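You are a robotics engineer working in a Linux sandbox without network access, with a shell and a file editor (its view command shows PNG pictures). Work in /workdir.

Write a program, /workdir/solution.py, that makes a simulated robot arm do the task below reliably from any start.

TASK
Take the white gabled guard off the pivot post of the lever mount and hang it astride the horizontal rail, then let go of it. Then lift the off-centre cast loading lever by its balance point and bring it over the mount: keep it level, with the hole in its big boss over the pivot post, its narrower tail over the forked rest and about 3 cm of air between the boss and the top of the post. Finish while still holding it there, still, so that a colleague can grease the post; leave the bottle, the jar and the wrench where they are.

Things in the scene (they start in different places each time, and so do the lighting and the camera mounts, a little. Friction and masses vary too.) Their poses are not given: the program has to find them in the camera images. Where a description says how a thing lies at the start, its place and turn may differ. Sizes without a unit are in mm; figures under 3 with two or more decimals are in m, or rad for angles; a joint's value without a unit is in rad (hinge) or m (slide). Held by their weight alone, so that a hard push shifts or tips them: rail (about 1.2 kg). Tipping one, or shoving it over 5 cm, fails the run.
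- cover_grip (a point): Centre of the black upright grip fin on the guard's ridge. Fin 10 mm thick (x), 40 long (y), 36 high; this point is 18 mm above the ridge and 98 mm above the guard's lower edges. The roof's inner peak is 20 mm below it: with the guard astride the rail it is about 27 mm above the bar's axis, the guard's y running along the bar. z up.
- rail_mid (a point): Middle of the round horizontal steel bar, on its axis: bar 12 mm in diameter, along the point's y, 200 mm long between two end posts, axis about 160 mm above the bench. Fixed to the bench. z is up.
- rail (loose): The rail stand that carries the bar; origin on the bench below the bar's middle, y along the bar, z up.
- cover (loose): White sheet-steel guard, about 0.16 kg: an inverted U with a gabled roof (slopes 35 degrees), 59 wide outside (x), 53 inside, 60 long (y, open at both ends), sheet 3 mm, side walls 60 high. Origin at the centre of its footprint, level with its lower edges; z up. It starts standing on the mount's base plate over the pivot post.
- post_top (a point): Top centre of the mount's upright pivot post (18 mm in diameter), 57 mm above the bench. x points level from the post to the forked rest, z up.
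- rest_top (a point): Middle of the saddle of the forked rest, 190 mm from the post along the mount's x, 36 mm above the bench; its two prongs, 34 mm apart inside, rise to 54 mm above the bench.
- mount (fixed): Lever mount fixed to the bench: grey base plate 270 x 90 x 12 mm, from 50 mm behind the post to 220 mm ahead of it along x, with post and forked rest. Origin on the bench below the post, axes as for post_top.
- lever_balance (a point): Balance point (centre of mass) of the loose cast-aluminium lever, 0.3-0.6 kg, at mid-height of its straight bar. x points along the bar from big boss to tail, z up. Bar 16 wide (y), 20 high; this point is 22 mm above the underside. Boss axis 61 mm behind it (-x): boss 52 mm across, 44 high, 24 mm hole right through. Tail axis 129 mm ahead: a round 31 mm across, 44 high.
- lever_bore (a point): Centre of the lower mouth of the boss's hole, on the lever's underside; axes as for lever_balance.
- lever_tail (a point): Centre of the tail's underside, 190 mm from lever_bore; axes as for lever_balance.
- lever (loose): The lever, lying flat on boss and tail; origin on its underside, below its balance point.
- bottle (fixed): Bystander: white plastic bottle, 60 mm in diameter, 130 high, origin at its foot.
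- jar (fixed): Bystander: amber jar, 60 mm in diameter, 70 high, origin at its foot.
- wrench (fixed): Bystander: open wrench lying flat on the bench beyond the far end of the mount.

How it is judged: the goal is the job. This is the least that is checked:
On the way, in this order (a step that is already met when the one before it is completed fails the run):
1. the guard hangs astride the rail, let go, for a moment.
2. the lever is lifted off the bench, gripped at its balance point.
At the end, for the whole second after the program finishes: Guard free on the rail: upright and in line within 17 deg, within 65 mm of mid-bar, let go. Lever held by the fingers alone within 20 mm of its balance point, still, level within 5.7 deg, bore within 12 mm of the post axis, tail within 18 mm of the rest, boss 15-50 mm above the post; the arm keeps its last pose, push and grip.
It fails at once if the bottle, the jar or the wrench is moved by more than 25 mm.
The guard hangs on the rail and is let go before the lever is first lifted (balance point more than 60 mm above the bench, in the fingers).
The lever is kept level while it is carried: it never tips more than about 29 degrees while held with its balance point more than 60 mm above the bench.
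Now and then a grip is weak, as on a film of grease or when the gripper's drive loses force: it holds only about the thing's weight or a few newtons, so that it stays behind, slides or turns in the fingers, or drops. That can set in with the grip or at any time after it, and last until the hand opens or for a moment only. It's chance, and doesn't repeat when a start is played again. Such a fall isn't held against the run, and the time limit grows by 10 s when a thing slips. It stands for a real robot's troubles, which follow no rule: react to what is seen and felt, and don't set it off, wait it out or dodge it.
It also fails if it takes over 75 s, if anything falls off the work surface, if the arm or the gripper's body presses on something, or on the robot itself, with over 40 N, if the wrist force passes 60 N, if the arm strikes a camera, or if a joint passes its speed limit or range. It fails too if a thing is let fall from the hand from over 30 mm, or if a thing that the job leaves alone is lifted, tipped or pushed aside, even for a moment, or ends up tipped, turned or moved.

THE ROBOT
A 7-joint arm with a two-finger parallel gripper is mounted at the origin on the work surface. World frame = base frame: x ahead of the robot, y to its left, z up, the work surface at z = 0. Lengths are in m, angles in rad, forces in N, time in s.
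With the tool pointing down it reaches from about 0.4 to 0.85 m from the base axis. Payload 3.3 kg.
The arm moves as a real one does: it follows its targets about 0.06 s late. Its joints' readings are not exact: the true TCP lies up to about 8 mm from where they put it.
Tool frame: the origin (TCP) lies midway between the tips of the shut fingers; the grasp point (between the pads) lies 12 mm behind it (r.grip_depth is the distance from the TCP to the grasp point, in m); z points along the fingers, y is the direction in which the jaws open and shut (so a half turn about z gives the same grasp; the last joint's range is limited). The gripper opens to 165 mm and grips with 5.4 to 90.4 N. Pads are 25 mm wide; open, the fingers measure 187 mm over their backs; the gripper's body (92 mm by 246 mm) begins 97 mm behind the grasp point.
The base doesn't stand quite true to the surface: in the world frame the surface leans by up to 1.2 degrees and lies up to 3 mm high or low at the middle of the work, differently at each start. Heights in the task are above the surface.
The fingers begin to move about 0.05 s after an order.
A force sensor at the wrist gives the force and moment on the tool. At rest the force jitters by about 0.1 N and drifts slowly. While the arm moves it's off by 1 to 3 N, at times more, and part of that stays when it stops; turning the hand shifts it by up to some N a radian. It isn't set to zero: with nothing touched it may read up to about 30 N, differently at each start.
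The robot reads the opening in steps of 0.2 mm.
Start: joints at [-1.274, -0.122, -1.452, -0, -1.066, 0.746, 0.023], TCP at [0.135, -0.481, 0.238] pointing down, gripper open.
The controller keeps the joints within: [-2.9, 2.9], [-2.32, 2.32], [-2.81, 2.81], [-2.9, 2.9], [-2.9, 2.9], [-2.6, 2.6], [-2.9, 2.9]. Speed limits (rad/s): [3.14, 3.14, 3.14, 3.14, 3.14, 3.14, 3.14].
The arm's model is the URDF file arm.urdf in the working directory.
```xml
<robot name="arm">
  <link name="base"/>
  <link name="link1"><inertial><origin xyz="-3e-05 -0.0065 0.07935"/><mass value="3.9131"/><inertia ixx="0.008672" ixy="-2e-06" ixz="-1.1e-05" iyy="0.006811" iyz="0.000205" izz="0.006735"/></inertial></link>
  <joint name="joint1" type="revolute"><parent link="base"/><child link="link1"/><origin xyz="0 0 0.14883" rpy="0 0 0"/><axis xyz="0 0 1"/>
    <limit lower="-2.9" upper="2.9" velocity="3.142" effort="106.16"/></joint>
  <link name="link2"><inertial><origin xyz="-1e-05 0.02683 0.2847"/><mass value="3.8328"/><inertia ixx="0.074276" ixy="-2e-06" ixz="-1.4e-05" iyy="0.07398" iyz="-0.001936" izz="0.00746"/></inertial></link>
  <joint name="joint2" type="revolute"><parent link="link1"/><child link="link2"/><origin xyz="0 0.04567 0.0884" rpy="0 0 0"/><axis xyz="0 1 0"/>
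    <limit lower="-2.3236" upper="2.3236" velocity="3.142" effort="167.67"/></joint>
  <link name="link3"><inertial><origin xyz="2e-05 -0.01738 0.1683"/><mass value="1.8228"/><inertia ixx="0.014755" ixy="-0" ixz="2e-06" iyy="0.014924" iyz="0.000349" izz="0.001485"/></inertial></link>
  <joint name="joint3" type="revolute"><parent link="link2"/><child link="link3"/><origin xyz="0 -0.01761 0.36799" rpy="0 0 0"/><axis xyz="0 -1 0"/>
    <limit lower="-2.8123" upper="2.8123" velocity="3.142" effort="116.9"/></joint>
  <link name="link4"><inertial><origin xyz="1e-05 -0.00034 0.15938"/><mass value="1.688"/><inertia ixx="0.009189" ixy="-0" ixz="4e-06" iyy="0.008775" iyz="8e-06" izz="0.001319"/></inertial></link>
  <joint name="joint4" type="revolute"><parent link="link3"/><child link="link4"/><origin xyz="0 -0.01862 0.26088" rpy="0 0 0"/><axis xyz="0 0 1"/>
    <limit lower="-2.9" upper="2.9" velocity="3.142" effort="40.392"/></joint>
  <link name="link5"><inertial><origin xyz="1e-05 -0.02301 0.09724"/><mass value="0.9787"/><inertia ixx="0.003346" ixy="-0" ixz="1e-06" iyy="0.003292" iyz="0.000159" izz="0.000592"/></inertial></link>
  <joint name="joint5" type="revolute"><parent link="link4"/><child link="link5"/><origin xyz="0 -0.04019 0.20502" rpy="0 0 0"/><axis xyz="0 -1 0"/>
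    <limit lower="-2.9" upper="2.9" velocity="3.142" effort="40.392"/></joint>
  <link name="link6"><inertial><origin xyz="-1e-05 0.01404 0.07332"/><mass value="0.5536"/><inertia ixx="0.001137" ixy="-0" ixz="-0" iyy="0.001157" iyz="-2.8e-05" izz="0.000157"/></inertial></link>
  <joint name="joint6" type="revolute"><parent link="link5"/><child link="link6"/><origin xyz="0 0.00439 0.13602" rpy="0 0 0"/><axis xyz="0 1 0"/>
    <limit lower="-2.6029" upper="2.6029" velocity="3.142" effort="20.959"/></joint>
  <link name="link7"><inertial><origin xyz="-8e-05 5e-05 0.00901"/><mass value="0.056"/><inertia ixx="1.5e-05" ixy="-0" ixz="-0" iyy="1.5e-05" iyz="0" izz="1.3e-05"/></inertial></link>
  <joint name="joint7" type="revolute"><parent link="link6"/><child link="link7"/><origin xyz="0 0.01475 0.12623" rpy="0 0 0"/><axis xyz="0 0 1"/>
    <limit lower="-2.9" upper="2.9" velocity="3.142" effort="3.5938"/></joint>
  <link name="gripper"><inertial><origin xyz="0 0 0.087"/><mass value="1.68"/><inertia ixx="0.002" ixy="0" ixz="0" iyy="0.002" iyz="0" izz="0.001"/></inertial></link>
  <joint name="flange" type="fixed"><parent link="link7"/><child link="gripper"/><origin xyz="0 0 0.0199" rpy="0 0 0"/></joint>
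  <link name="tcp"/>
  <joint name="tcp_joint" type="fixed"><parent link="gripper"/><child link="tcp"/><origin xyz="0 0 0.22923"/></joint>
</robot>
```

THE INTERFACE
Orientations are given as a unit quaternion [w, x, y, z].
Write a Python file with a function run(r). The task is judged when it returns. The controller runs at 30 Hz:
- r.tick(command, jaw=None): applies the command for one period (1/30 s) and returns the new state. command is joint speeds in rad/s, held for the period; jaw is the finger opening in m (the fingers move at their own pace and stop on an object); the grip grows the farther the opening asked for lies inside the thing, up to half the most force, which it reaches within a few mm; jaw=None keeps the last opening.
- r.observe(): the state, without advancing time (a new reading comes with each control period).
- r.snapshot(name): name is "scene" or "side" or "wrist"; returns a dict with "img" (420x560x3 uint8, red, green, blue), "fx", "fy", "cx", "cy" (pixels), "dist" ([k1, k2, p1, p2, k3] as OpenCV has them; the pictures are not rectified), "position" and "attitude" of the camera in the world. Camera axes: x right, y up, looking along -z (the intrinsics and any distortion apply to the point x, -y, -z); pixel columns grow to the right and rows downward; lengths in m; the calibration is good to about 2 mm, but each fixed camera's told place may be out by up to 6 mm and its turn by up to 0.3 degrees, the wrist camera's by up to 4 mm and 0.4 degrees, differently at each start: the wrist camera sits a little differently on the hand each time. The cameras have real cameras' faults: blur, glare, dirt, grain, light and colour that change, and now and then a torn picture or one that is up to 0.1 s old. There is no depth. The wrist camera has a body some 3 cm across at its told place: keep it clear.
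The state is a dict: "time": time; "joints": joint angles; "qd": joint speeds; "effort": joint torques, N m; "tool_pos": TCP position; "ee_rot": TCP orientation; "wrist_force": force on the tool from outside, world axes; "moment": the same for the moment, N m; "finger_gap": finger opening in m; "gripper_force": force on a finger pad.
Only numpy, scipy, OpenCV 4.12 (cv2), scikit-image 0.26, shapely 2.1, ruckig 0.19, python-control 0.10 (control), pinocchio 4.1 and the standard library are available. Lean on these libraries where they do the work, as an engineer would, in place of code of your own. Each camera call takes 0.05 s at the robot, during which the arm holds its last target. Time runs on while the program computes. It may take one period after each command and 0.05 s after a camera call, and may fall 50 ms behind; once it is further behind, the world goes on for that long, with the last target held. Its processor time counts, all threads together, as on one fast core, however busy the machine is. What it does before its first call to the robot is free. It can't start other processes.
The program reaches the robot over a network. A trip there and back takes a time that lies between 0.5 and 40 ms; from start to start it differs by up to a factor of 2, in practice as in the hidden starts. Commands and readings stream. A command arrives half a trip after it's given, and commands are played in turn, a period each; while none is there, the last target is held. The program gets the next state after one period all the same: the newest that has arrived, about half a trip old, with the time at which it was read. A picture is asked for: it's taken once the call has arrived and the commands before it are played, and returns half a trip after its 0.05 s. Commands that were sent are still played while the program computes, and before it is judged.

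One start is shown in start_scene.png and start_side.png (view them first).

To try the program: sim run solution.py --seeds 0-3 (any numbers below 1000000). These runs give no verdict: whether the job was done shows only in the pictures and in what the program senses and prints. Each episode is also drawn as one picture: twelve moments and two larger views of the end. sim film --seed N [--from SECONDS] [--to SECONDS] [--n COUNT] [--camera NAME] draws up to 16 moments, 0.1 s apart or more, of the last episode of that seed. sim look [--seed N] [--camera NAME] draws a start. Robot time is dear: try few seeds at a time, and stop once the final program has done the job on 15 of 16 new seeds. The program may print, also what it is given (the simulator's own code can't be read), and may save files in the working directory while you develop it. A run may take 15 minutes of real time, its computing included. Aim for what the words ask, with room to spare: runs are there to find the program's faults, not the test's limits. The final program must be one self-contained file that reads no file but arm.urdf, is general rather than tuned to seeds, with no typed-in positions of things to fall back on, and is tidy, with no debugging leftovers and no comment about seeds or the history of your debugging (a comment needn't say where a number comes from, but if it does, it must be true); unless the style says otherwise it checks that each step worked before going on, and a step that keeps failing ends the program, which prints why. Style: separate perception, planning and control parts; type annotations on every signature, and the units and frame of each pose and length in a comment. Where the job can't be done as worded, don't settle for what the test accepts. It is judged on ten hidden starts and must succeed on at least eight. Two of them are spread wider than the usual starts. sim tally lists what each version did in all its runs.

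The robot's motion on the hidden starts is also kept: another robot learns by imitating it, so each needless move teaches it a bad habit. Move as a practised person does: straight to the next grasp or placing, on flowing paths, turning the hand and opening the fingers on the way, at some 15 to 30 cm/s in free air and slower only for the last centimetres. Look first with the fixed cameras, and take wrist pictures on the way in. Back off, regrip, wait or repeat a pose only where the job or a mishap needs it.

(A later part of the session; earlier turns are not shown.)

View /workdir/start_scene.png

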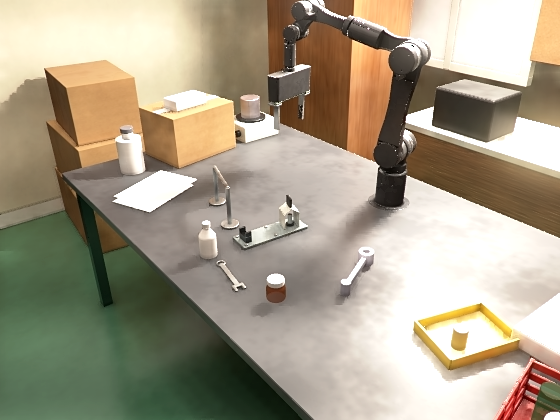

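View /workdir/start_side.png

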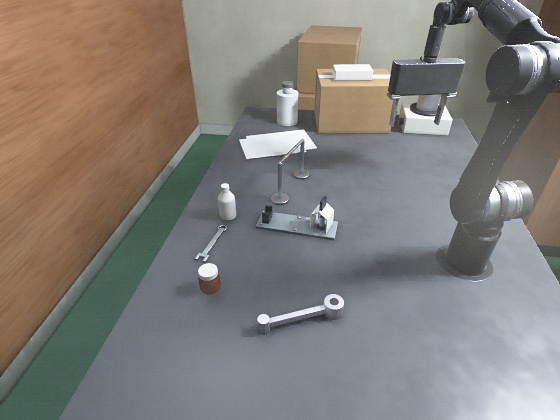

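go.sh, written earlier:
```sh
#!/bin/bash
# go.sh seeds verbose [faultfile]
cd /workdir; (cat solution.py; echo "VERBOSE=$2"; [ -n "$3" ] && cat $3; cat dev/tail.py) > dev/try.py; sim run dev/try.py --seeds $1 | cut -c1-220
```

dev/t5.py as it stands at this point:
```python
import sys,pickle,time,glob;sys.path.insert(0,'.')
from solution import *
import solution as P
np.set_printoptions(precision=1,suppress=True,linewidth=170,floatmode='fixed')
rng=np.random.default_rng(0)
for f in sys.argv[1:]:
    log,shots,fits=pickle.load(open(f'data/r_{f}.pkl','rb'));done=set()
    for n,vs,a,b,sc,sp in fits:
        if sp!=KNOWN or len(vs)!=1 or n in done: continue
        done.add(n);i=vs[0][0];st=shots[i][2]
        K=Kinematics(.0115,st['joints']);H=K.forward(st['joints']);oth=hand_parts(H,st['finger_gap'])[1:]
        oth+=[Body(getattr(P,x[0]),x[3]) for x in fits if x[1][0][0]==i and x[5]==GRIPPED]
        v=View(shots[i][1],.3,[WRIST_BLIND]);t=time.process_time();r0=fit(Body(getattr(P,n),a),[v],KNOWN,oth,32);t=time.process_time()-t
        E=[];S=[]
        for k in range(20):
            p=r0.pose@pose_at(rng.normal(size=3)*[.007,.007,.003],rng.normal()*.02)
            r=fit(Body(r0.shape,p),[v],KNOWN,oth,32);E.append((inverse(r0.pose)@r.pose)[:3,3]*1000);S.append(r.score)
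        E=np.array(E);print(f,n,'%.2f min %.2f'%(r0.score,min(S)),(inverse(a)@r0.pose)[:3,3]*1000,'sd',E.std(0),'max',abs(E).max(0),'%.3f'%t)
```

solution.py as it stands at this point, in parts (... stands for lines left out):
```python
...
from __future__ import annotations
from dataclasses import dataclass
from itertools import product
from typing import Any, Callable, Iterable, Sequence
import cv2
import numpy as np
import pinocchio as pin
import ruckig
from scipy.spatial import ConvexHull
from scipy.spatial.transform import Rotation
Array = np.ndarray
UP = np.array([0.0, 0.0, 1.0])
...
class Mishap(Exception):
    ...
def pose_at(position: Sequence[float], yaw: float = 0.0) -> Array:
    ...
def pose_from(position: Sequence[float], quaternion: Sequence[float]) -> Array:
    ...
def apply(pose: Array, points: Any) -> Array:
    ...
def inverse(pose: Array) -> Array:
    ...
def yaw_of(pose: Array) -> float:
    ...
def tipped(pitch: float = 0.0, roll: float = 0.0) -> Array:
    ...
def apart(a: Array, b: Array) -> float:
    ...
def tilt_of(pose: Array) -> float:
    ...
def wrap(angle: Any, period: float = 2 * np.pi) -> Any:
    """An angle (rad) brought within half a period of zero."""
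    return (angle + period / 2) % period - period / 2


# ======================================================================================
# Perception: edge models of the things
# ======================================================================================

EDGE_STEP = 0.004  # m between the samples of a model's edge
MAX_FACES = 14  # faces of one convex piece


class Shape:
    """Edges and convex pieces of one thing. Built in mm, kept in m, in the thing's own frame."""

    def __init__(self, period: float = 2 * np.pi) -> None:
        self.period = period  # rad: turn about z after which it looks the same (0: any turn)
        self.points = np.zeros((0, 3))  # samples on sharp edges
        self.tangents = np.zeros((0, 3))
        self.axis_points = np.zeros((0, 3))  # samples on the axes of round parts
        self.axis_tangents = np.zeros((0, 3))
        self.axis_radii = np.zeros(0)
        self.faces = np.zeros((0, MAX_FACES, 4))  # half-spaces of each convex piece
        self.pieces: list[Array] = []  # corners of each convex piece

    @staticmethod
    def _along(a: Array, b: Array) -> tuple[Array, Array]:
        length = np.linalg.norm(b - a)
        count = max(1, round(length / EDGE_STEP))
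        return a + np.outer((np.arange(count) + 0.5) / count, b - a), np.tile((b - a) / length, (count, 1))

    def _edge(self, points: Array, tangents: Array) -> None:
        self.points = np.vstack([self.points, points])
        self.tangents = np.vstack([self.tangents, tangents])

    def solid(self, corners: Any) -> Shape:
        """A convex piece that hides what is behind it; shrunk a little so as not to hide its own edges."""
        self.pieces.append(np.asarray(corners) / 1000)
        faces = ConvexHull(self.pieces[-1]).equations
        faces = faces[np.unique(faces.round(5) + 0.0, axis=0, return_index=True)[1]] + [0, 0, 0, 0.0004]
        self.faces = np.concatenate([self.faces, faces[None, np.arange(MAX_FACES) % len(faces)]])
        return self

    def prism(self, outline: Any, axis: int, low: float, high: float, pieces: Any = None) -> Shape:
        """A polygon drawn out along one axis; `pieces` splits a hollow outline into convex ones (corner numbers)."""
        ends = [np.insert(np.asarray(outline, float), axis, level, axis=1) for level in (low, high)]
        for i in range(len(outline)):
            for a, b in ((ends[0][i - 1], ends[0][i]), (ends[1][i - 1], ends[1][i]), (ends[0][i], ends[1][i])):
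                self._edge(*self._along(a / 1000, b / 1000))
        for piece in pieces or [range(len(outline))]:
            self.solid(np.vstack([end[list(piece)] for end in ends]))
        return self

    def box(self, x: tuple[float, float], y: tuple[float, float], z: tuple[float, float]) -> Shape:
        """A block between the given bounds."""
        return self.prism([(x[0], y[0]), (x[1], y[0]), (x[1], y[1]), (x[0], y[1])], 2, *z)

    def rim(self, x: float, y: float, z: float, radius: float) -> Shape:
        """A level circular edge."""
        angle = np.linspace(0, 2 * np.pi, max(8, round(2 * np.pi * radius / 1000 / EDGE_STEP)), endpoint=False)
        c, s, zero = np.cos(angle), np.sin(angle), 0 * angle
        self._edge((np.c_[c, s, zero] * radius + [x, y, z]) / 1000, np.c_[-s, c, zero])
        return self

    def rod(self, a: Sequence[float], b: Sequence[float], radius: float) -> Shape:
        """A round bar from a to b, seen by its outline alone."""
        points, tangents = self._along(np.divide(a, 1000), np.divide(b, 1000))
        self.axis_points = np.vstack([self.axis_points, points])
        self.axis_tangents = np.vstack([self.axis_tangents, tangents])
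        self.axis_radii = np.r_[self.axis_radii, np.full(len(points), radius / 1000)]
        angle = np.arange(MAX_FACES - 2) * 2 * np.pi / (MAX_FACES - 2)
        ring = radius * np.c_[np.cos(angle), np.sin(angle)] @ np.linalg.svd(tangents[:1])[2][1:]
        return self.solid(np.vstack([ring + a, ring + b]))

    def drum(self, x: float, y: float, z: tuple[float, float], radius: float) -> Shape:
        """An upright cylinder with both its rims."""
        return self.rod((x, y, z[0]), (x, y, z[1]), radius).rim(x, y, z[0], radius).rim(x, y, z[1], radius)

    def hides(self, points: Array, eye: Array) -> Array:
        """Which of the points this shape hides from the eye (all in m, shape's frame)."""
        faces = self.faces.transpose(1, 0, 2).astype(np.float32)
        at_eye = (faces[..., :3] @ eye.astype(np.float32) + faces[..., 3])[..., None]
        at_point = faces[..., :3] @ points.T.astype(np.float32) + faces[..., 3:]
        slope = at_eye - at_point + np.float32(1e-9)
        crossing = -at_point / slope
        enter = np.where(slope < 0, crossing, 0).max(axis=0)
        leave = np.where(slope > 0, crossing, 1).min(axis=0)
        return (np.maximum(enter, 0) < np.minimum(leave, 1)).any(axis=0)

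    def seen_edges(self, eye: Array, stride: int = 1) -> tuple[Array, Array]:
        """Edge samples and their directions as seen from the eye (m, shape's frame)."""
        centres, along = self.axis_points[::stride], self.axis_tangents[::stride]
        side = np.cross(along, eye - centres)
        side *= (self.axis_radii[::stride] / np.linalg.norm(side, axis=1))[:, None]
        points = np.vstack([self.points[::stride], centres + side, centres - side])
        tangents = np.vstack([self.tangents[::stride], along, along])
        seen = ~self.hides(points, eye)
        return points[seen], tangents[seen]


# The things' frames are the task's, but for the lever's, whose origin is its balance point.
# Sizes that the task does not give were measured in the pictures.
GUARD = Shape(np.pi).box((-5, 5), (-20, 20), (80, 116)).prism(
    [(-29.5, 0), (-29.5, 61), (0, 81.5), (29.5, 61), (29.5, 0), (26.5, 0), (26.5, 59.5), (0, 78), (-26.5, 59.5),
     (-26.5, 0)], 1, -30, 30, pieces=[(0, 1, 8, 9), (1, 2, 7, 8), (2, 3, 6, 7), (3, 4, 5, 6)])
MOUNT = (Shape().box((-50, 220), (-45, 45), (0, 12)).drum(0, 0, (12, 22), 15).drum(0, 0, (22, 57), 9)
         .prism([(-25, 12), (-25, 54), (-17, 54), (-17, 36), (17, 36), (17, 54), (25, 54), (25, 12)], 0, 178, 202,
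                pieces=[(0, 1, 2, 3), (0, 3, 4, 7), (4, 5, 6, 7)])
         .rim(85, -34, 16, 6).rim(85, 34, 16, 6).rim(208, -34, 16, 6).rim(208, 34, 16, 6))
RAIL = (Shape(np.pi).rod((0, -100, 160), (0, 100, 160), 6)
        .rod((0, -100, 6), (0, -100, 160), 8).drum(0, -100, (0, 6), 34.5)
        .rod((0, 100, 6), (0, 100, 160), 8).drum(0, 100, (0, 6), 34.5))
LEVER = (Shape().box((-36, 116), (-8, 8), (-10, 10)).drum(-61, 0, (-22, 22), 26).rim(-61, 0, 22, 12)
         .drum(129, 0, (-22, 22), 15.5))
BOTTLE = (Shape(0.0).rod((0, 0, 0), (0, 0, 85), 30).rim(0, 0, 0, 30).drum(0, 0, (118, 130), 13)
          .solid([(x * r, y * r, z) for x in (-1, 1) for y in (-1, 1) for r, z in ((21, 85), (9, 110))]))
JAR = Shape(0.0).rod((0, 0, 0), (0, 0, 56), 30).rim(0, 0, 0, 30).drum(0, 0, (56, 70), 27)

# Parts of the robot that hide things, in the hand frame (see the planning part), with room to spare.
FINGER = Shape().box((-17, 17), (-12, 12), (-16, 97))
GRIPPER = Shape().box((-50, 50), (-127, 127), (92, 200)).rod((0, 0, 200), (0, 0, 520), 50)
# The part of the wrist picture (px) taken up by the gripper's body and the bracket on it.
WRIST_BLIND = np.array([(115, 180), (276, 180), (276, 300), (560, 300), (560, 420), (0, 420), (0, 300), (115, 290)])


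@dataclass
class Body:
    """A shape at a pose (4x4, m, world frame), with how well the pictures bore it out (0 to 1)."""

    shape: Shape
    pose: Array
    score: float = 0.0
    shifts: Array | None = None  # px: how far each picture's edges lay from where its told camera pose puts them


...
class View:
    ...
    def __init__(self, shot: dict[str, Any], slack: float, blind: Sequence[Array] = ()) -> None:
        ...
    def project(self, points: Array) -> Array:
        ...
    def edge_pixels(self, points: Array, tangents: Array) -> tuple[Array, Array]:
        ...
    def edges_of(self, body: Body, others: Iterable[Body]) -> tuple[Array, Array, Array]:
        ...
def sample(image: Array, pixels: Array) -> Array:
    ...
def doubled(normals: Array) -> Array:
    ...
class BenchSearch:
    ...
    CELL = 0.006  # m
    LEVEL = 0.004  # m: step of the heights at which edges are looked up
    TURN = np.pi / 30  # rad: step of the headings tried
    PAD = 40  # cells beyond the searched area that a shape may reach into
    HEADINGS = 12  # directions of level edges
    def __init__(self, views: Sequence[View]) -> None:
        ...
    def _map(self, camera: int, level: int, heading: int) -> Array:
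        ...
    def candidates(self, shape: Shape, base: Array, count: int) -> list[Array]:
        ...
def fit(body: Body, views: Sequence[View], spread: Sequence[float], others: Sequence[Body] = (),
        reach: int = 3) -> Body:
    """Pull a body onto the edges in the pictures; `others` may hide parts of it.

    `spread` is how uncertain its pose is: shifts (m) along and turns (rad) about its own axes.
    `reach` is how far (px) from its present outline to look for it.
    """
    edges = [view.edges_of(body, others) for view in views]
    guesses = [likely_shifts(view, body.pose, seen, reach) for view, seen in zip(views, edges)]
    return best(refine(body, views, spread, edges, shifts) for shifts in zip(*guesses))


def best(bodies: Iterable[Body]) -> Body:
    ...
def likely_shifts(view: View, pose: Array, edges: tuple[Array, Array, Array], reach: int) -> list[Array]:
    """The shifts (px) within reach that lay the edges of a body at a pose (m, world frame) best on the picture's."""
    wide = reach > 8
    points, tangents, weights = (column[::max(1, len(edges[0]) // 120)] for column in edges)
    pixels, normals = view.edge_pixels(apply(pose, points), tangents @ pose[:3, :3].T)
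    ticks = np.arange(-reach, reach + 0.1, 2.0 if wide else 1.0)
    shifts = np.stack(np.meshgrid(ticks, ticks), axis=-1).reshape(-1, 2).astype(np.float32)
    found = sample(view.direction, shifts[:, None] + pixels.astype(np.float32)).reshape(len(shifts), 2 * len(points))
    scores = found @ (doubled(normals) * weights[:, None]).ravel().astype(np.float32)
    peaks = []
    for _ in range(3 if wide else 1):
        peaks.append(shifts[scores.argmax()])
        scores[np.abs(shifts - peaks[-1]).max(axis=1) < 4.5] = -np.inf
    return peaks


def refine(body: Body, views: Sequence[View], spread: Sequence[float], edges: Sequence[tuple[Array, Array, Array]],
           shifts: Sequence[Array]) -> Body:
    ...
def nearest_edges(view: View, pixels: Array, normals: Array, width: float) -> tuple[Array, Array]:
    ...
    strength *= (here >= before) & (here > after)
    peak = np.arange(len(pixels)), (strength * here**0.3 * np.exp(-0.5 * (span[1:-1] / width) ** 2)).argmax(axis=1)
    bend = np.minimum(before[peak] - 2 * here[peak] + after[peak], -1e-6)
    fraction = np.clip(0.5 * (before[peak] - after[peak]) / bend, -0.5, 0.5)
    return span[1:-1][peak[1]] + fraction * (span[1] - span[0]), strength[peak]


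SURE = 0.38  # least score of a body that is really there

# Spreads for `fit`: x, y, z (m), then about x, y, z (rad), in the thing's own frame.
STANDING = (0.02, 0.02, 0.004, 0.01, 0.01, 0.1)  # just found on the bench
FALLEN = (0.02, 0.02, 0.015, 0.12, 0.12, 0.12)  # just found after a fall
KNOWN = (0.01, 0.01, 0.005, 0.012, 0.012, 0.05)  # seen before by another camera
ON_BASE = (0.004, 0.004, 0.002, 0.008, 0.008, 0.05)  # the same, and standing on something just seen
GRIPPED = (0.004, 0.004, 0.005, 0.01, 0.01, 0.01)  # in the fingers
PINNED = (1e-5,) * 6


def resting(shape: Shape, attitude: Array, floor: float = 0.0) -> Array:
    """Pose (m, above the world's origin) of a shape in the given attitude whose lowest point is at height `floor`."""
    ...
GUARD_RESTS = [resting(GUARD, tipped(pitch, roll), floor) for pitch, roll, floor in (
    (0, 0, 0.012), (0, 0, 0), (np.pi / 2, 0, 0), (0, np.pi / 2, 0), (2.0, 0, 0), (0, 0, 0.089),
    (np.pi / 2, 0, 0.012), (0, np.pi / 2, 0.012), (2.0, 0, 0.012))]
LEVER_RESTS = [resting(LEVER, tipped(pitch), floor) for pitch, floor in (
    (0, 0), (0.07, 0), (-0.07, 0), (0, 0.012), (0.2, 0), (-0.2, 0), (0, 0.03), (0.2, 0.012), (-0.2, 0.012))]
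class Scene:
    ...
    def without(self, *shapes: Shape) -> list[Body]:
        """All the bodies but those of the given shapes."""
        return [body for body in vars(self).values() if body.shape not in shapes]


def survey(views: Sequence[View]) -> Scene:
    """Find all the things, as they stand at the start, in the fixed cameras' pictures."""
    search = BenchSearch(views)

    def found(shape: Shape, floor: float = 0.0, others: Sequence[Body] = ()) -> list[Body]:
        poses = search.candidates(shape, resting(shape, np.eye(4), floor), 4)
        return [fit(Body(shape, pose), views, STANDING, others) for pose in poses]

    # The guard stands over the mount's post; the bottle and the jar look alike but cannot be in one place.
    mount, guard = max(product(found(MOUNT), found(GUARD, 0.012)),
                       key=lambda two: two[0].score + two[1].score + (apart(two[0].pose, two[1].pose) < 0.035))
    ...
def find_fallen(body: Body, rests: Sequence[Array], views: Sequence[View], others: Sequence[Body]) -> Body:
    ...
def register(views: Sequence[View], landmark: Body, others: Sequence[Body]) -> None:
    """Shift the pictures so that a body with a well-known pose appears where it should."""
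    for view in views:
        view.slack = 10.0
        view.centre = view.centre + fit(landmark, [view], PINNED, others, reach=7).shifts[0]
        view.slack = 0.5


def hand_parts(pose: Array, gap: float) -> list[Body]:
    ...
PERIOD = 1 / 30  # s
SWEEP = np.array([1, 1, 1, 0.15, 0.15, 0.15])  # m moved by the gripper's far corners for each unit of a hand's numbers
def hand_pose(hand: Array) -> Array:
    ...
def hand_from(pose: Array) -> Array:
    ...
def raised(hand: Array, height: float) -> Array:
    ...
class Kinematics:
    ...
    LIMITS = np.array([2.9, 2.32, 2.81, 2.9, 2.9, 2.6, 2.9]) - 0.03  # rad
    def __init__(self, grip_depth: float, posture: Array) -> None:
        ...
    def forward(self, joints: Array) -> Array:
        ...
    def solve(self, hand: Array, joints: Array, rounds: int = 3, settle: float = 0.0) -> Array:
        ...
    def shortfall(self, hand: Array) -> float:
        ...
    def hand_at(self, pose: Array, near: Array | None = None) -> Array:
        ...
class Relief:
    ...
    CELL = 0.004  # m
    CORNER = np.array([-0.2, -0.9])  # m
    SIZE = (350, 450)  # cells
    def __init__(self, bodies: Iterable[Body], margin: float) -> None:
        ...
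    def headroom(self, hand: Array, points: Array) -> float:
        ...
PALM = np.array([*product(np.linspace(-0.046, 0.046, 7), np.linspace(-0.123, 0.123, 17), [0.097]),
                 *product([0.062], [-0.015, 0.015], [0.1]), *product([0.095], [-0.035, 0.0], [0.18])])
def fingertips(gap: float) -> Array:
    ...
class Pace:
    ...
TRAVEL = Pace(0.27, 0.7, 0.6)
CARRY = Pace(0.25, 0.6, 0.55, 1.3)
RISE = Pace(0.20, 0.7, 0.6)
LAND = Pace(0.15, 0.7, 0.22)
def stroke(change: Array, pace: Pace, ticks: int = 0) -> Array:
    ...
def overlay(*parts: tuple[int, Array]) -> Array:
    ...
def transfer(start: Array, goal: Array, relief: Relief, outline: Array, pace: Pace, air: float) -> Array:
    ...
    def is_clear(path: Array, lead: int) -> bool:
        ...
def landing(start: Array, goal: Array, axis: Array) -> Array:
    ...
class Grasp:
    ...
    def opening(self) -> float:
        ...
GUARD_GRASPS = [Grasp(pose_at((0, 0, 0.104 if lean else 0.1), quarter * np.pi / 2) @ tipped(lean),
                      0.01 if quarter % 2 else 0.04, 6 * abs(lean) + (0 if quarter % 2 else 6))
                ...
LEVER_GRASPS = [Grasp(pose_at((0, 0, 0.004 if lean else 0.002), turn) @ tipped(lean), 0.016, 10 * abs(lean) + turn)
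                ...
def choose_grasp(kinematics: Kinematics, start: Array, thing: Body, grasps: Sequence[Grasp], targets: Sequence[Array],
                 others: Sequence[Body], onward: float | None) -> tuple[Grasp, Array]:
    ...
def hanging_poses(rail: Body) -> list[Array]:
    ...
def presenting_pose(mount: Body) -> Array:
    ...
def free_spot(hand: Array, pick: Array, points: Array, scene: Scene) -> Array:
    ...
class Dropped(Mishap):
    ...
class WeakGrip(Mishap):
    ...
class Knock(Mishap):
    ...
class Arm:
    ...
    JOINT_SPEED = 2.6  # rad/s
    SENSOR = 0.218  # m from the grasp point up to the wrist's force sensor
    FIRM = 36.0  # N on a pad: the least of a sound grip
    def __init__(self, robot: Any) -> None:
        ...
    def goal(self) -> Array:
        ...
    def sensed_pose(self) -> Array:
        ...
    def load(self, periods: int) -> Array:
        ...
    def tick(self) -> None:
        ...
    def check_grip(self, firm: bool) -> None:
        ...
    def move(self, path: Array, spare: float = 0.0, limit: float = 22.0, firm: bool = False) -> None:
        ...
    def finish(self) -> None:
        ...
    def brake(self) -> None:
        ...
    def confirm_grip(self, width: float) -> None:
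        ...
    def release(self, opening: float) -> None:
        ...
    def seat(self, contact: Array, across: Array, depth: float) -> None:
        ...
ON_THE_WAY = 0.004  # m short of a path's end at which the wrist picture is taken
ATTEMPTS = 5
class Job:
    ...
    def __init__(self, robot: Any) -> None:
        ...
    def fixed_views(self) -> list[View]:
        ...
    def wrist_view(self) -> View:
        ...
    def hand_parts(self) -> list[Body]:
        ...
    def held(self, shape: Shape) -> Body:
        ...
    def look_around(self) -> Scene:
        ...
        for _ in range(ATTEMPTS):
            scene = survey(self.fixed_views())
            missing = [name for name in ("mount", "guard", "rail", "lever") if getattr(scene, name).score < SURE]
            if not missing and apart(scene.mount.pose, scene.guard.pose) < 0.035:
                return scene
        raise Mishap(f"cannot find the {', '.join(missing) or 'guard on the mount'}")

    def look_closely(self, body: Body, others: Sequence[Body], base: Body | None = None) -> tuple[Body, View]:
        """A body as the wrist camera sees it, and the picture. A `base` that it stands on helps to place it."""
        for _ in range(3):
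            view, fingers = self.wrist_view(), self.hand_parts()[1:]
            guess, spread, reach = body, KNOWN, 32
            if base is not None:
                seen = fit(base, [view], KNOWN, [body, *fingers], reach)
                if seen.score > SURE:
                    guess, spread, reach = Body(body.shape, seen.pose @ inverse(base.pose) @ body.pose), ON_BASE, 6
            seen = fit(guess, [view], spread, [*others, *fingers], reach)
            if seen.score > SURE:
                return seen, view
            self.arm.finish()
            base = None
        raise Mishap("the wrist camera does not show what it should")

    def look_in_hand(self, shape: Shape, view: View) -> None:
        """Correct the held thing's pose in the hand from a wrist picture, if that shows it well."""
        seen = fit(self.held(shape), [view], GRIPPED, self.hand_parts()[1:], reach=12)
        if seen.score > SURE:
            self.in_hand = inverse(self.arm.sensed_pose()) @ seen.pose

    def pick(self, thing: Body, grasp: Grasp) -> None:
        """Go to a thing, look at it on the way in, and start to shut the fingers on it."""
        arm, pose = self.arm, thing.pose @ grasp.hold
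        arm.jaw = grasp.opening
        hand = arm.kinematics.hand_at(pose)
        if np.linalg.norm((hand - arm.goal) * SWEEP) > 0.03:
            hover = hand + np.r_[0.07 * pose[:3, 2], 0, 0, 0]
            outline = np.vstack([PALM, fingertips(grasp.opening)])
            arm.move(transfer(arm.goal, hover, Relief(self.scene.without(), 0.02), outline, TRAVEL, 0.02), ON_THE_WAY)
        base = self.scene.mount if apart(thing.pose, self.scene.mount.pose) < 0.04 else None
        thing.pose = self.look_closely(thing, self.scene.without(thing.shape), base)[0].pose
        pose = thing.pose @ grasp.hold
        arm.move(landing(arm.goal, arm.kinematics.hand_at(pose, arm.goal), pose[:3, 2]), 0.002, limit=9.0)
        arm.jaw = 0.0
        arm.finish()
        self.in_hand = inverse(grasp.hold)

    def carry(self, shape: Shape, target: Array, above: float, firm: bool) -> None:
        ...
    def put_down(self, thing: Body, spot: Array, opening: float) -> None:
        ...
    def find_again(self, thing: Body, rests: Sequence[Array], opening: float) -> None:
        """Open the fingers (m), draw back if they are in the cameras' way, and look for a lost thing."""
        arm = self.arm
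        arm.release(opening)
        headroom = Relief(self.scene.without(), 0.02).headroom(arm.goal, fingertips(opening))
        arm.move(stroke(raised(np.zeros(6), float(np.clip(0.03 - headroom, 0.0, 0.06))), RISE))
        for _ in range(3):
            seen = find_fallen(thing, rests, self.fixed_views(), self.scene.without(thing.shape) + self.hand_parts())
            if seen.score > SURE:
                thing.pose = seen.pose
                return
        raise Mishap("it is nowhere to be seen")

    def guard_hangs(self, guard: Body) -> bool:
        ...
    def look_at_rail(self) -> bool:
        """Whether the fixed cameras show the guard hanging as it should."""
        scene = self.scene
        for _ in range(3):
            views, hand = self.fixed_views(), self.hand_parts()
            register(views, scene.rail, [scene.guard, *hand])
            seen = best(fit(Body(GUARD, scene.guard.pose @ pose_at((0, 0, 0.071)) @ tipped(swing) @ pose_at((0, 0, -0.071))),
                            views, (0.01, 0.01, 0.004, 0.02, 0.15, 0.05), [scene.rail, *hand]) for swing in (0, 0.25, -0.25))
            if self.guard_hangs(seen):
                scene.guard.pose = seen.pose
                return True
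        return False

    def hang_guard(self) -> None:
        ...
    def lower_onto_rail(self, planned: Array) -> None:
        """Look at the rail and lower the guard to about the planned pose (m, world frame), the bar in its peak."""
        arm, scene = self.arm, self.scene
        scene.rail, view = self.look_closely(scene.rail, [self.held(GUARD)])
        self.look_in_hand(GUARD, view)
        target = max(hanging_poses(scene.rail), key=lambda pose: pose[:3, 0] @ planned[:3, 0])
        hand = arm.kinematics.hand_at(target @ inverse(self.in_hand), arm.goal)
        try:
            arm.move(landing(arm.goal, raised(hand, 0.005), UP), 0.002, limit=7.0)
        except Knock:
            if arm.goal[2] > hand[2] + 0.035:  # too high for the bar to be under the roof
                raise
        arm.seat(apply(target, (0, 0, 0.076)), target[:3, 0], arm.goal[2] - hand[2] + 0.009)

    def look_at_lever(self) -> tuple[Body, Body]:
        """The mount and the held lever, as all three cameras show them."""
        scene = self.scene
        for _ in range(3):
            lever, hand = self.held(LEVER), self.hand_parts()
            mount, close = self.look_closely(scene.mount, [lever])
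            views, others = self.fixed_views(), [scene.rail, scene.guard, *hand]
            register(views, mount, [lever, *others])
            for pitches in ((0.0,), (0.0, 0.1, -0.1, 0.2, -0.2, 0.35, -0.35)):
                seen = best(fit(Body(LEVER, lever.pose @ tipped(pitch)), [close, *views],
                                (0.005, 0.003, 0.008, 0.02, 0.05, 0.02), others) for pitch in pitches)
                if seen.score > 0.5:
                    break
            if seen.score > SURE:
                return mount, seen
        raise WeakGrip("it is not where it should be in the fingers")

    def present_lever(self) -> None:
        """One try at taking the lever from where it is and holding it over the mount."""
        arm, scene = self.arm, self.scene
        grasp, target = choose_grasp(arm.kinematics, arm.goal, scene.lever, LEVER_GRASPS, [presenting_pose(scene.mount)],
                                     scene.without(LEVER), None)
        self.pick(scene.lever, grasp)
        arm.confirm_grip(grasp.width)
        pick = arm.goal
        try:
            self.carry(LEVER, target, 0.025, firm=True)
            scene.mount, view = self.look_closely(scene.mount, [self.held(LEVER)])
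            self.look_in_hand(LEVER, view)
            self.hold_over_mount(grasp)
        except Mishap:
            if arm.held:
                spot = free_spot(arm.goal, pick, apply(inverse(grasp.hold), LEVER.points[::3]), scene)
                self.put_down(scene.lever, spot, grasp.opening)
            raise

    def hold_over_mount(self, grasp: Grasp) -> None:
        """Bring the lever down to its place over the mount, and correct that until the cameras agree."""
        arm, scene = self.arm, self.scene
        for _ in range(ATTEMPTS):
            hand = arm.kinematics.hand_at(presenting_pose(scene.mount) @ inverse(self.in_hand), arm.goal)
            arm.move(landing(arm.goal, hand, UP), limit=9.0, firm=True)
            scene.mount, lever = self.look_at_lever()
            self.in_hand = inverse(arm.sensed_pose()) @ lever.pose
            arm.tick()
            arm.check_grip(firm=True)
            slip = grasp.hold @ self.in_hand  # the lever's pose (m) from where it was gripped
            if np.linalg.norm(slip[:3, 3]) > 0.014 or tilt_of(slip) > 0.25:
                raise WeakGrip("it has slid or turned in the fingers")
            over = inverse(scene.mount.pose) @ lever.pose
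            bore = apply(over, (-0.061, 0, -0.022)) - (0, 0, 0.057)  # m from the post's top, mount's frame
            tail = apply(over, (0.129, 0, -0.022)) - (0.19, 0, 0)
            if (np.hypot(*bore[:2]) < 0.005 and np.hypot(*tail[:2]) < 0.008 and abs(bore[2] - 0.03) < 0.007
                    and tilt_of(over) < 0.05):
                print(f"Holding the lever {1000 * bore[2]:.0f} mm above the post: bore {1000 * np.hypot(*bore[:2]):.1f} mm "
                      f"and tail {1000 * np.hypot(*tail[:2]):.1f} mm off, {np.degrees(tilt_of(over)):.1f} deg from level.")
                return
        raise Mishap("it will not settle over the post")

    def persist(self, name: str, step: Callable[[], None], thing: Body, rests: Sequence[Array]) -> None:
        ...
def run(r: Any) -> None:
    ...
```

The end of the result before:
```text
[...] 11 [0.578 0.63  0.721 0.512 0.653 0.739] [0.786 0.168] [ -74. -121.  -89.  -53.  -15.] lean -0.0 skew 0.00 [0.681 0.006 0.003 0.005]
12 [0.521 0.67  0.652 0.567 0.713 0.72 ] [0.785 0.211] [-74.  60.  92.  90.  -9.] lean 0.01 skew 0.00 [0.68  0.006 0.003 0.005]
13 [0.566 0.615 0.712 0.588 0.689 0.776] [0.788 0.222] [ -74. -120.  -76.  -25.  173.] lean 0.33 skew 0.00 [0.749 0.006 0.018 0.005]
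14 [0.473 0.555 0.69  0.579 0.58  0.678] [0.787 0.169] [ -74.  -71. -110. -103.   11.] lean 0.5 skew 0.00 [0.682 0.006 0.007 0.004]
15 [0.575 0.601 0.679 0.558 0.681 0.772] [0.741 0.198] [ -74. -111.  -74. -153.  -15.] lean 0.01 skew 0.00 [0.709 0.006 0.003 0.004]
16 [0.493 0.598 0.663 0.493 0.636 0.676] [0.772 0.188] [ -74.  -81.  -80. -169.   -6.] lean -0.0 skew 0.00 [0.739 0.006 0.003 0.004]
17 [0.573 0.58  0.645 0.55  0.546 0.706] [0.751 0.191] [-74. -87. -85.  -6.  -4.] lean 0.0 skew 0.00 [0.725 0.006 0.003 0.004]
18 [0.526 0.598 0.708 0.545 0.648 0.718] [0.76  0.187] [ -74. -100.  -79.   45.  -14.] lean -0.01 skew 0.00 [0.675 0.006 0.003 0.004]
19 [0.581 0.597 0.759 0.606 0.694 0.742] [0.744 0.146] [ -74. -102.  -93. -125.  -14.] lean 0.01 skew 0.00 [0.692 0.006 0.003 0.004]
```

```bash
cd /workdir; cat > dev/ed.py <<'E'
s=open('/workdir/solution.py').read()
def rep(a,b):
    global s
    assert s.count(a)==1,(s.count(a),a); s=s.replace(a,b)
def span(a,b,new):
    global s
    i=s.index(a);j=s.index(b,i);s=s[:i]+new+s[j:]
def save(): open('/workdir/solution.py','w').write(s)
E
cat > /tmp/e.py <<'E'
exec(open('/workdir/dev/ed.py').read())
rep('''    return best(refine(body, views, spread, edges, shifts) for shifts in zip(*guesses))
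''','''    rough = best(refine(body, views, spread, edges, shifts) for shifts in zip(*guesses))
    if reach <= NEAR:
        return rough
    # After a long pull, other parts of it are hidden than before.
    return refine(rough, views, spread, [view.edges_of(rough, others) for view in views], np.zeros((len(views), 2)))
''')
rep("wide = reach > 8","wide = reach > NEAR")
rep("range(3 if wide else 1)","range(4 if wide else 1)")
rep("MAX_FACES = 14  # faces of one convex piece\n","MAX_FACES = 14  # faces of one convex piece\nNEAR = 8  # px: the longest reach within which an outline has only one likely place\n")
rep("KNOWN = (0.01, 0.01, 0.005, 0.012, 0.012, 0.05)","KNOWN = (0.01, 0.01, 0.004, 0.012, 0.012, 0.015)")
rep('''    score: float = 0.0
''','''    score: float = 0.0
''')
rep('''lay from where its told camera pose puts them
''','''lay from where its told camera pose puts them
    sighted: bool = False  # whether the wrist camera has placed it
''')
rep('''if body.shape not in shapes]
''','''if body.shape not in shapes]

    def correct(self, body: Body, pose: Array) -> None:
        """Take the wrist camera's pose (m, world frame) of a body.

        The things that only the fixed cameras have seen share most of its error, and are shifted with it.
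        """
        if not body.sighted:
            shift = pose_at(pose[:3, 3] - body.pose[:3, 3])
            for other in self.without(body.shape):
                if not other.sighted:
                    other.pose = shift @ other.pose
        body.pose, body.sighted = pose, True
''')
span("    def look_closely(","    def look_in_hand(",'''    def look_closely(self, body: Body, others: Sequence[Body]) -> View:
        """Correct a body's pose with the wrist camera, `others` hiding parts of it, and return the picture."""
        for _ in range(3):
            view = self.wrist_view()
            seen = fit(body, [view], KNOWN, [*others, *self.hand_parts()[1:]], reach=20 if body.sighted else 32)
            if seen.score > CLEAR:
                self.scene.correct(body, seen.pose)
                return view
            self.arm.finish()
        raise Mishap("the wrist camera does not show what it should")

    def look_at_covered_post(self) -> None:
        """Place the guard by the mount under it, as the hand hides much of the guard itself."""
        mount, guard = self.scene.mount, self.scene.guard
        on_mount = inverse(mount.pose) @ guard.pose
        view = self.look_closely(mount, [guard])
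        guard.pose, guard.sighted = mount.pose @ on_mount, True
        seen = fit(guard, [view], ON_MOUNT, self.hand_parts()[1:], reach=5)
        if seen.score > CLEAR:
            guard.pose = seen.pose

''')
rep("SURE = 0.38  # least score of a body that is really there\n","SURE = 0.38  # least score of a body that is really there\nCLEAR = 0.45  # the same in a wrist picture, where the edges are sharper\n")
rep("ON_BASE = (0.004, 0.004, 0.002, 0.008, 0.008, 0.05)  # the same, and standing on something just seen","ON_MOUNT = (0.003, 0.003, 0.001, 0.005, 0.005, 0.04)  # the same, and standing on the mount just seen")
rep("        if seen.score > SURE:\n            self.in_hand","        if seen.score > CLEAR:\n            self.in_hand")
span("        hand = arm.kinematics.hand_at(pose)\n","        pose = thing.pose @ grasp.hold\n        arm.move(landing",'''        hand = arm.kinematics.hand_at(pose)
        on_post = thing.shape is GUARD and apart(thing.pose, self.scene.mount.pose) < 0.035 and tilt_of(thing.pose) < 0.1
        if np.linalg.norm((hand - arm.goal) * SWEEP) > 0.03:
            aside = -0.05 if thing.shape is GUARD and not on_post else 0.0  # m: brings it out from behind the bracket
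            hover = np.r_[apply(pose, (aside, 0, 0.07)), hand[3:]]
            outline = np.vstack([PALM, fingertips(grasp.opening)])
            arm.move(transfer(arm.goal, hover, Relief(self.scene.without(), 0.02), outline, TRAVEL, 0.02), ON_THE_WAY)
            if on_post:
                self.look_at_covered_post()
            else:
                self.look_closely(thing, self.scene.without(thing.shape))
''')
rep('''"""Go to a thing, look at it on the way in, and start to shut the fingers on it."""''','''"""Go to a thing, unless just set down under the hand, look at it on the way in, and start to shut the fingers."""''')
rep("scene.rail, view = self.look_closely","view = self.look_closely")
rep("scene.mount, view = self.look_closely","view = self.look_closely")
rep('''            mount, close = self.look_closely(scene.mount, [lever])''','''            close = self.look_closely(scene.mount, [lever])''')
rep("register(views, mount, [lever","register(views, scene.mount, [lever")
rep("return mount, seen","return seen")
rep('''-> tuple[Body, Body]:
        """The mount and the held lever, as all three cameras show them."""''','''-> Body:
        """The held lever over the mount, as all three cameras show it."""''')
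rep("scene.mount, lever = self.look_at_lever()","lever = self.look_at_lever()")
rep('''            seen = find_fallen(thing, rests, self.fixed_views(), self.scene.without(thing.shape) + self.hand_parts())
''','''            views, hand = self.fixed_views(), self.hand_parts()
            register(views, self.scene.mount, self.scene.without(MOUNT, thing.shape) + hand)
            seen = find_fallen(thing, rests, views, self.scene.without(thing.shape) + hand)
''')
rep("view.slack = 0.5","view.slack = 0.7")
save()
E
python3 /tmp/e.py; OMP_NUM_THREADS=1 python3 dev/t5.py 721055042 256244520 62380031 992978599 2>&1 | head -1; sed -i 's/sp!=KNOWN/sp[0]!=.01/; s/rng.normal()\*.02/rng.normal()*.01/' dev/t5.py;  OMP_NUM_THREADS=1 python3 dev/t5.py 721055042 256244520 62380031 992978599 | grep -v GUARD; dev/go.sh 15-18 1
```

```text
721055042 RAIL 0.83 min 0.80 [ 0.2 -5.6  5.9] sd [1.6 0.1 0.7] max [2.8 0.1 1.5] 0.020
721055042 LEVER 0.69 min 0.70 [-3.7  9.8  1.1] sd [0.2 0.2 2.6] max [ 0.6  0.9 11.2] 0.025
721055042 MOUNT 0.79 min 0.79 [-3.8 -1.5  6.0] sd [0.0 0.0 0.2] max [0.1 0.1 1.0] 0.023
256244520 RAIL 0.78 min 0.77 [ 2.0 -2.1  4.6] sd [0.9 0.0 1.0] max [2.2 0.1 2.8] 0.020
256244520 LEVER 0.64 min 0.56 [ 3.1  8.5 -2.6] sd [0.1 1.0 0.3] max [0.4 2.1 0.7] 0.021
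256244520 MOUNT 0.78 min 0.79 [ 4.8 -3.9  3.3] sd [0.0 0.0 0.2] max [0.3 0.0 0.9] 0.020
62380031 RAIL 0.85 min 0.78 [-0.6  1.1  1.0] sd [0.5 0.0 0.5] max [1.4 0.1 1.0] 0.019
62380031 LEVER 0.65 min 0.65 [-0.5 -4.6  5.9] sd [0.1 0.0 0.1] max [0.2 0.1 0.6] 0.022
62380031 MOUNT 0.76 min 0.62 [-10.0  -6.8   4.7] sd [1.2 0.5 4.4] max [ 4.2  2.1 19.3] 0.027
992978599 RAIL 0.85 min 0.77 [ 5.3 -1.7  6.6] sd [1.0 0.0 0.7] max [2.6 0.1 2.4] 0.021
992978599 LEVER 0.67 min 0.67 [ 7.8 21.1 -4.5] sd [0.1 0.1 0.6] max [0.4 0.3 1.8] 0.022
seed 15: ran (18.85 s, 0.88 s of it while the program computed)
  peaks (forces smoothed over 0.04 s; joint_speed as a share of its limit): {'wrist_N': 7.84, 'joint_speed': 0.34}
  printed:
    Holding the lever 29 mm above the post: bore 3.0 mm and tail 4.4 mm off, 2.7 deg from level.
        4.0 MOUNT wrist            0.73 [ 9.0 -6.8  7.0] [ 1.2 -0.1  0.4] tilt 1.5
        4.0 GUARD wrist            0.26 [1.6 0.6 0.0] [-0.0 -0.0 -0.4] tilt 1.3
        7.2 RAIL  wrist            0.86 [3.5 8.9 0.7] [ 0.2 -0.5 -0.1] tilt 0.8
        7.2 GUARD wrist            0.48 [-2.7  0.6 -0.2] [-0.0  0.1 -0.1] tilt 0.6
        9.2 GUARD scene+side       0.66 [-1.6 -3.8 -6.2] [ 1.0 -0.6  0.8] tilt 0.9
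        9.2 GUARD scene+side       0.56 [16.1 -2.2 -8.8] [-0.0 -8.6  0.6] tilt 6.5
        9.2 GUARD scene+side       0.51 [-14.3  -7.1  -1.0] [0.4 5.4 1.5] tilt 8.1
       12.4 LEVER wrist            0.65 [ 15.5  18.1 -11.0] [-0.3  0.7  0.6] tilt 1.2
       16.4 MOUNT wrist            0.69 [-7.4  0.6 -2.4] [-0.5  0.1 -0.1] tilt 1.0
       16.4 LEVER wrist            0.61 [1.2 1.7 0.0] [-0.5  0.1 -0.9] tilt 0.5
       17.1 MOUNT wrist            0.76 [ 0.7 -0.0  0.1] [-0.1  0.0  0.0] tilt 0.9
       17.1 LEVER wrist+scene+side 0.56 [-0.5  0.4 -2.8] [ 0.9 -1.8  1.1] tilt 2.6
    data/r_610848697.pkl
seed 16: ran (21.24 s, 0.93 s of it while the program computed)
  peaks (forces smoothed over 0.04 s; joint_speed as a share of its limit): {'wrist_N': 6.94, 'joint_speed': 0.36}
  printed:
    5.8 s, guard, try 1: the grip fell to 24 N
    Holding the lever 31 mm above the post: bore 0.8 mm and tail 1.0 mm off, 2.6 deg from level.
        3.5 MOUNT wrist            0.70 [-6.3 -8.9  7.5] [0.9 0.4 1.0] tilt 0.6
        3.5 GUARD wrist            0.75 [0.2 1.2 0.1] [-0.0 -0.0  1.7] tilt 1.1
        9.0 RAIL  wrist            0.84 [ 4.9 10.6  0.7] [-0.3 -0.2 -0.3] tilt 0.5
        9.0 GUARD wrist            0.76 [-1.1 -1.8 -1.2] [-0.0 -0.1 -0.1] tilt 0.4
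       11.1 GUARD scene+side       0.56 [-0.2  5.3 -6.4] [-1.0  0.3 -0.4] tilt 0.9
       11.1 GUARD scene+side       0.44 [12.1  7.7 -0.7] [-0.8 -4.7  0.6] tilt 9.2
       11.1 GUARD scene+side       0.47 [-16.7   3.8  -8.4] [-0.3  8.2 -0.4] tilt 6.7
       14.6 LEVER wrist            0.66 [-0.0 11.3 -4.2] [ 0.2  0.3 -0.2] tilt 0.5
       18.7 MOUNT wrist            0.77 [-3.3 -5.3 -0.4] [-0.6 -0.1 -0.0] tilt 0.7
       18.7 LEVER wrist            0.57 [-0.5 -2.6  0.6] [ 0.4  0.0 -0.0] tilt 0.5
       19.5 MOUNT wrist            0.74 [ 0.3  0.1 -0.4] [-0.3  0.0 -0.0] tilt 0.9
       19.5 LEVER wrist+scene+side 0.50 [-0.3  1.7 -0.9] [ 0.7 -1.4  0.4] tilt 1.7
    data/r_709137674.pkl
seed 17: ran (17.89 s, 0.88 s of it while the program computed)
  peaks (forces smoothed over 0.04 s; joint_speed as a share of its limit): {'wrist_N': 7.66, 'joint_speed': 0.4}
  printed:
    Holding the lever 30 mm above the post: bore 4.2 mm and tail 3.5 mm off, 1.1 deg from level.
        3.5 MOUNT wrist            0.73 [-5.3 -3.0  3.9] [ 1.2 -0.0 -0.2] tilt 1.3
        3.5 GUARD wrist            0.70 [1.3 5.7 0.1] [-0.0  0.0 -1.7] tilt 1.1
        7.4 RAIL  wrist            0.79 [5.2 4.1 5.1] [-0.3 -1.1  0.9] tilt 1.0
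        7.4 GUARD wrist            0.89 [-0.4 -0.3 -0.0] [-0.0  0.2 -0.2] tilt 0.4
        9.4 GUARD scene+side       0.42 [-4.4  6.0 -0.3] [-0.1  0.6 -0.9] tilt 0.2
        9.4 GUARD scene+side       0.30 [5.8 0.4 1.6] [-0.2 -3.6  0.9] tilt 10.1
        9.4 GUARD scene+side       0.35 [-15.0   6.7  -0.4] [ 0.5  8.3 -0.6] tilt 6.7
       12.7 LEVER wrist            0.74 [-4.0 -5.2 -7.7] [ 1.1  0.5 -0.1] tilt 1.0
       15.4 MOUNT wrist            0.78 [ 0.9 -0.6  0.2] [-0.7  0.2  0.0] tilt 0.6
       15.4 LEVER wrist            0.61 [-3.0 -1.8 -0.3] [-0.5  0.1 -0.0] tilt 0.7
       16.2 MOUNT wrist            0.80 [0.2 0.3 0.5] [-0.1  0.1 -0.0] tilt 0.6
       16.2 LEVER wrist+scene+side 0.60 [ 1.5  0.3 -1.7] [ 0.5 -0.5  0.7] tilt 0.9
    data/r_807667091.pkl
seed 18: ran (19.92 s, 1.02 s of it while the program computed)
  peaks (forces smoothed over 0.04 s; joint_speed as a share of its limit): {'wrist_N': 7.02, 'joint_speed': 0.45}
  printed:
    Holding the lever 31 mm above the post: bore 3.3 mm and tail 4.6 mm off, 0.8 deg from level.
        4.0 MOUNT wrist            0.70 [  1.9 -10.6   5.2] [ 0.8 -0.7  0.4] tilt 1.3
        4.0 GUARD wrist            0.80 [-0.7 -0.1  0.0] [ 0.0 -0.0  0.1] tilt 1.3
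        7.4 RAIL  wrist            0.80 [3.3 6.8 1.7] [-0.2 -0.1  0.0] tilt 0.3
        7.4 GUARD wrist            0.69 [ 1.7 -0.5  0.7] [ 0.0  0.0 -0.2] tilt 0.3
        9.5 GUARD scene+side       0.55 [ 0.5 -1.0 -6.2] [ 0.9 -1.5 -0.2] tilt 1.2
        9.5 GUARD scene+side       0.50 [12.7 -0.4 -8.4] [ 0.4 -7.2  1.8] tilt 7.6
        9.5 GUARD scene+side       0.41 [-9.3 -3.1 -1.4] [ 0.6  3.3 -0.2] tilt 10.5
       13.2 LEVER wrist            0.79 [-14.1  -5.8  -7.1] [ 0.6  0.2 -0.1] tilt 0.6
       16.8 MOUNT wrist            0.71 [-3.3 -5.8 -0.6] [-0.7  0.2 -0.1] tilt 0.8
       16.8 LEVER wrist            0.55 [ 3.8 -1.8 -2.7] [-0.4  0.0  0.1] tilt 0.4
       17.5 MOUNT wrist            0.69 [0.2 0.2 0.2] [-0.3 -0.0 -0.0] tilt 0.8
       17.5 LEVER wrist+scene+side 0.52 [-2.1  1.2  6.6] [-0.8 -0.1 -0.1] tilt 1.0
       18.2 MOUNT wrist            0.70 [-0.2 -0.1  0.1] [-0.1 -0.1  0.0] tilt 0.9
       18.2 LEVER wrist+scene+side 0.53 [-0.6  0.6 -1.1] [-0.1  0.2 -0.1] tilt 0.3
    data/r_727089231.pkl
seed 15 drawn, picture: /workdir/pics/film_31_15.png
seed 16 drawn, picture: /workdir/pics/film_31_16.png
seed 17 drawn, picture: /workdir/pics/film_31_17.png
seed 18 drawn, picture: /workdir/pics/film_31_18.png
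4 run
```

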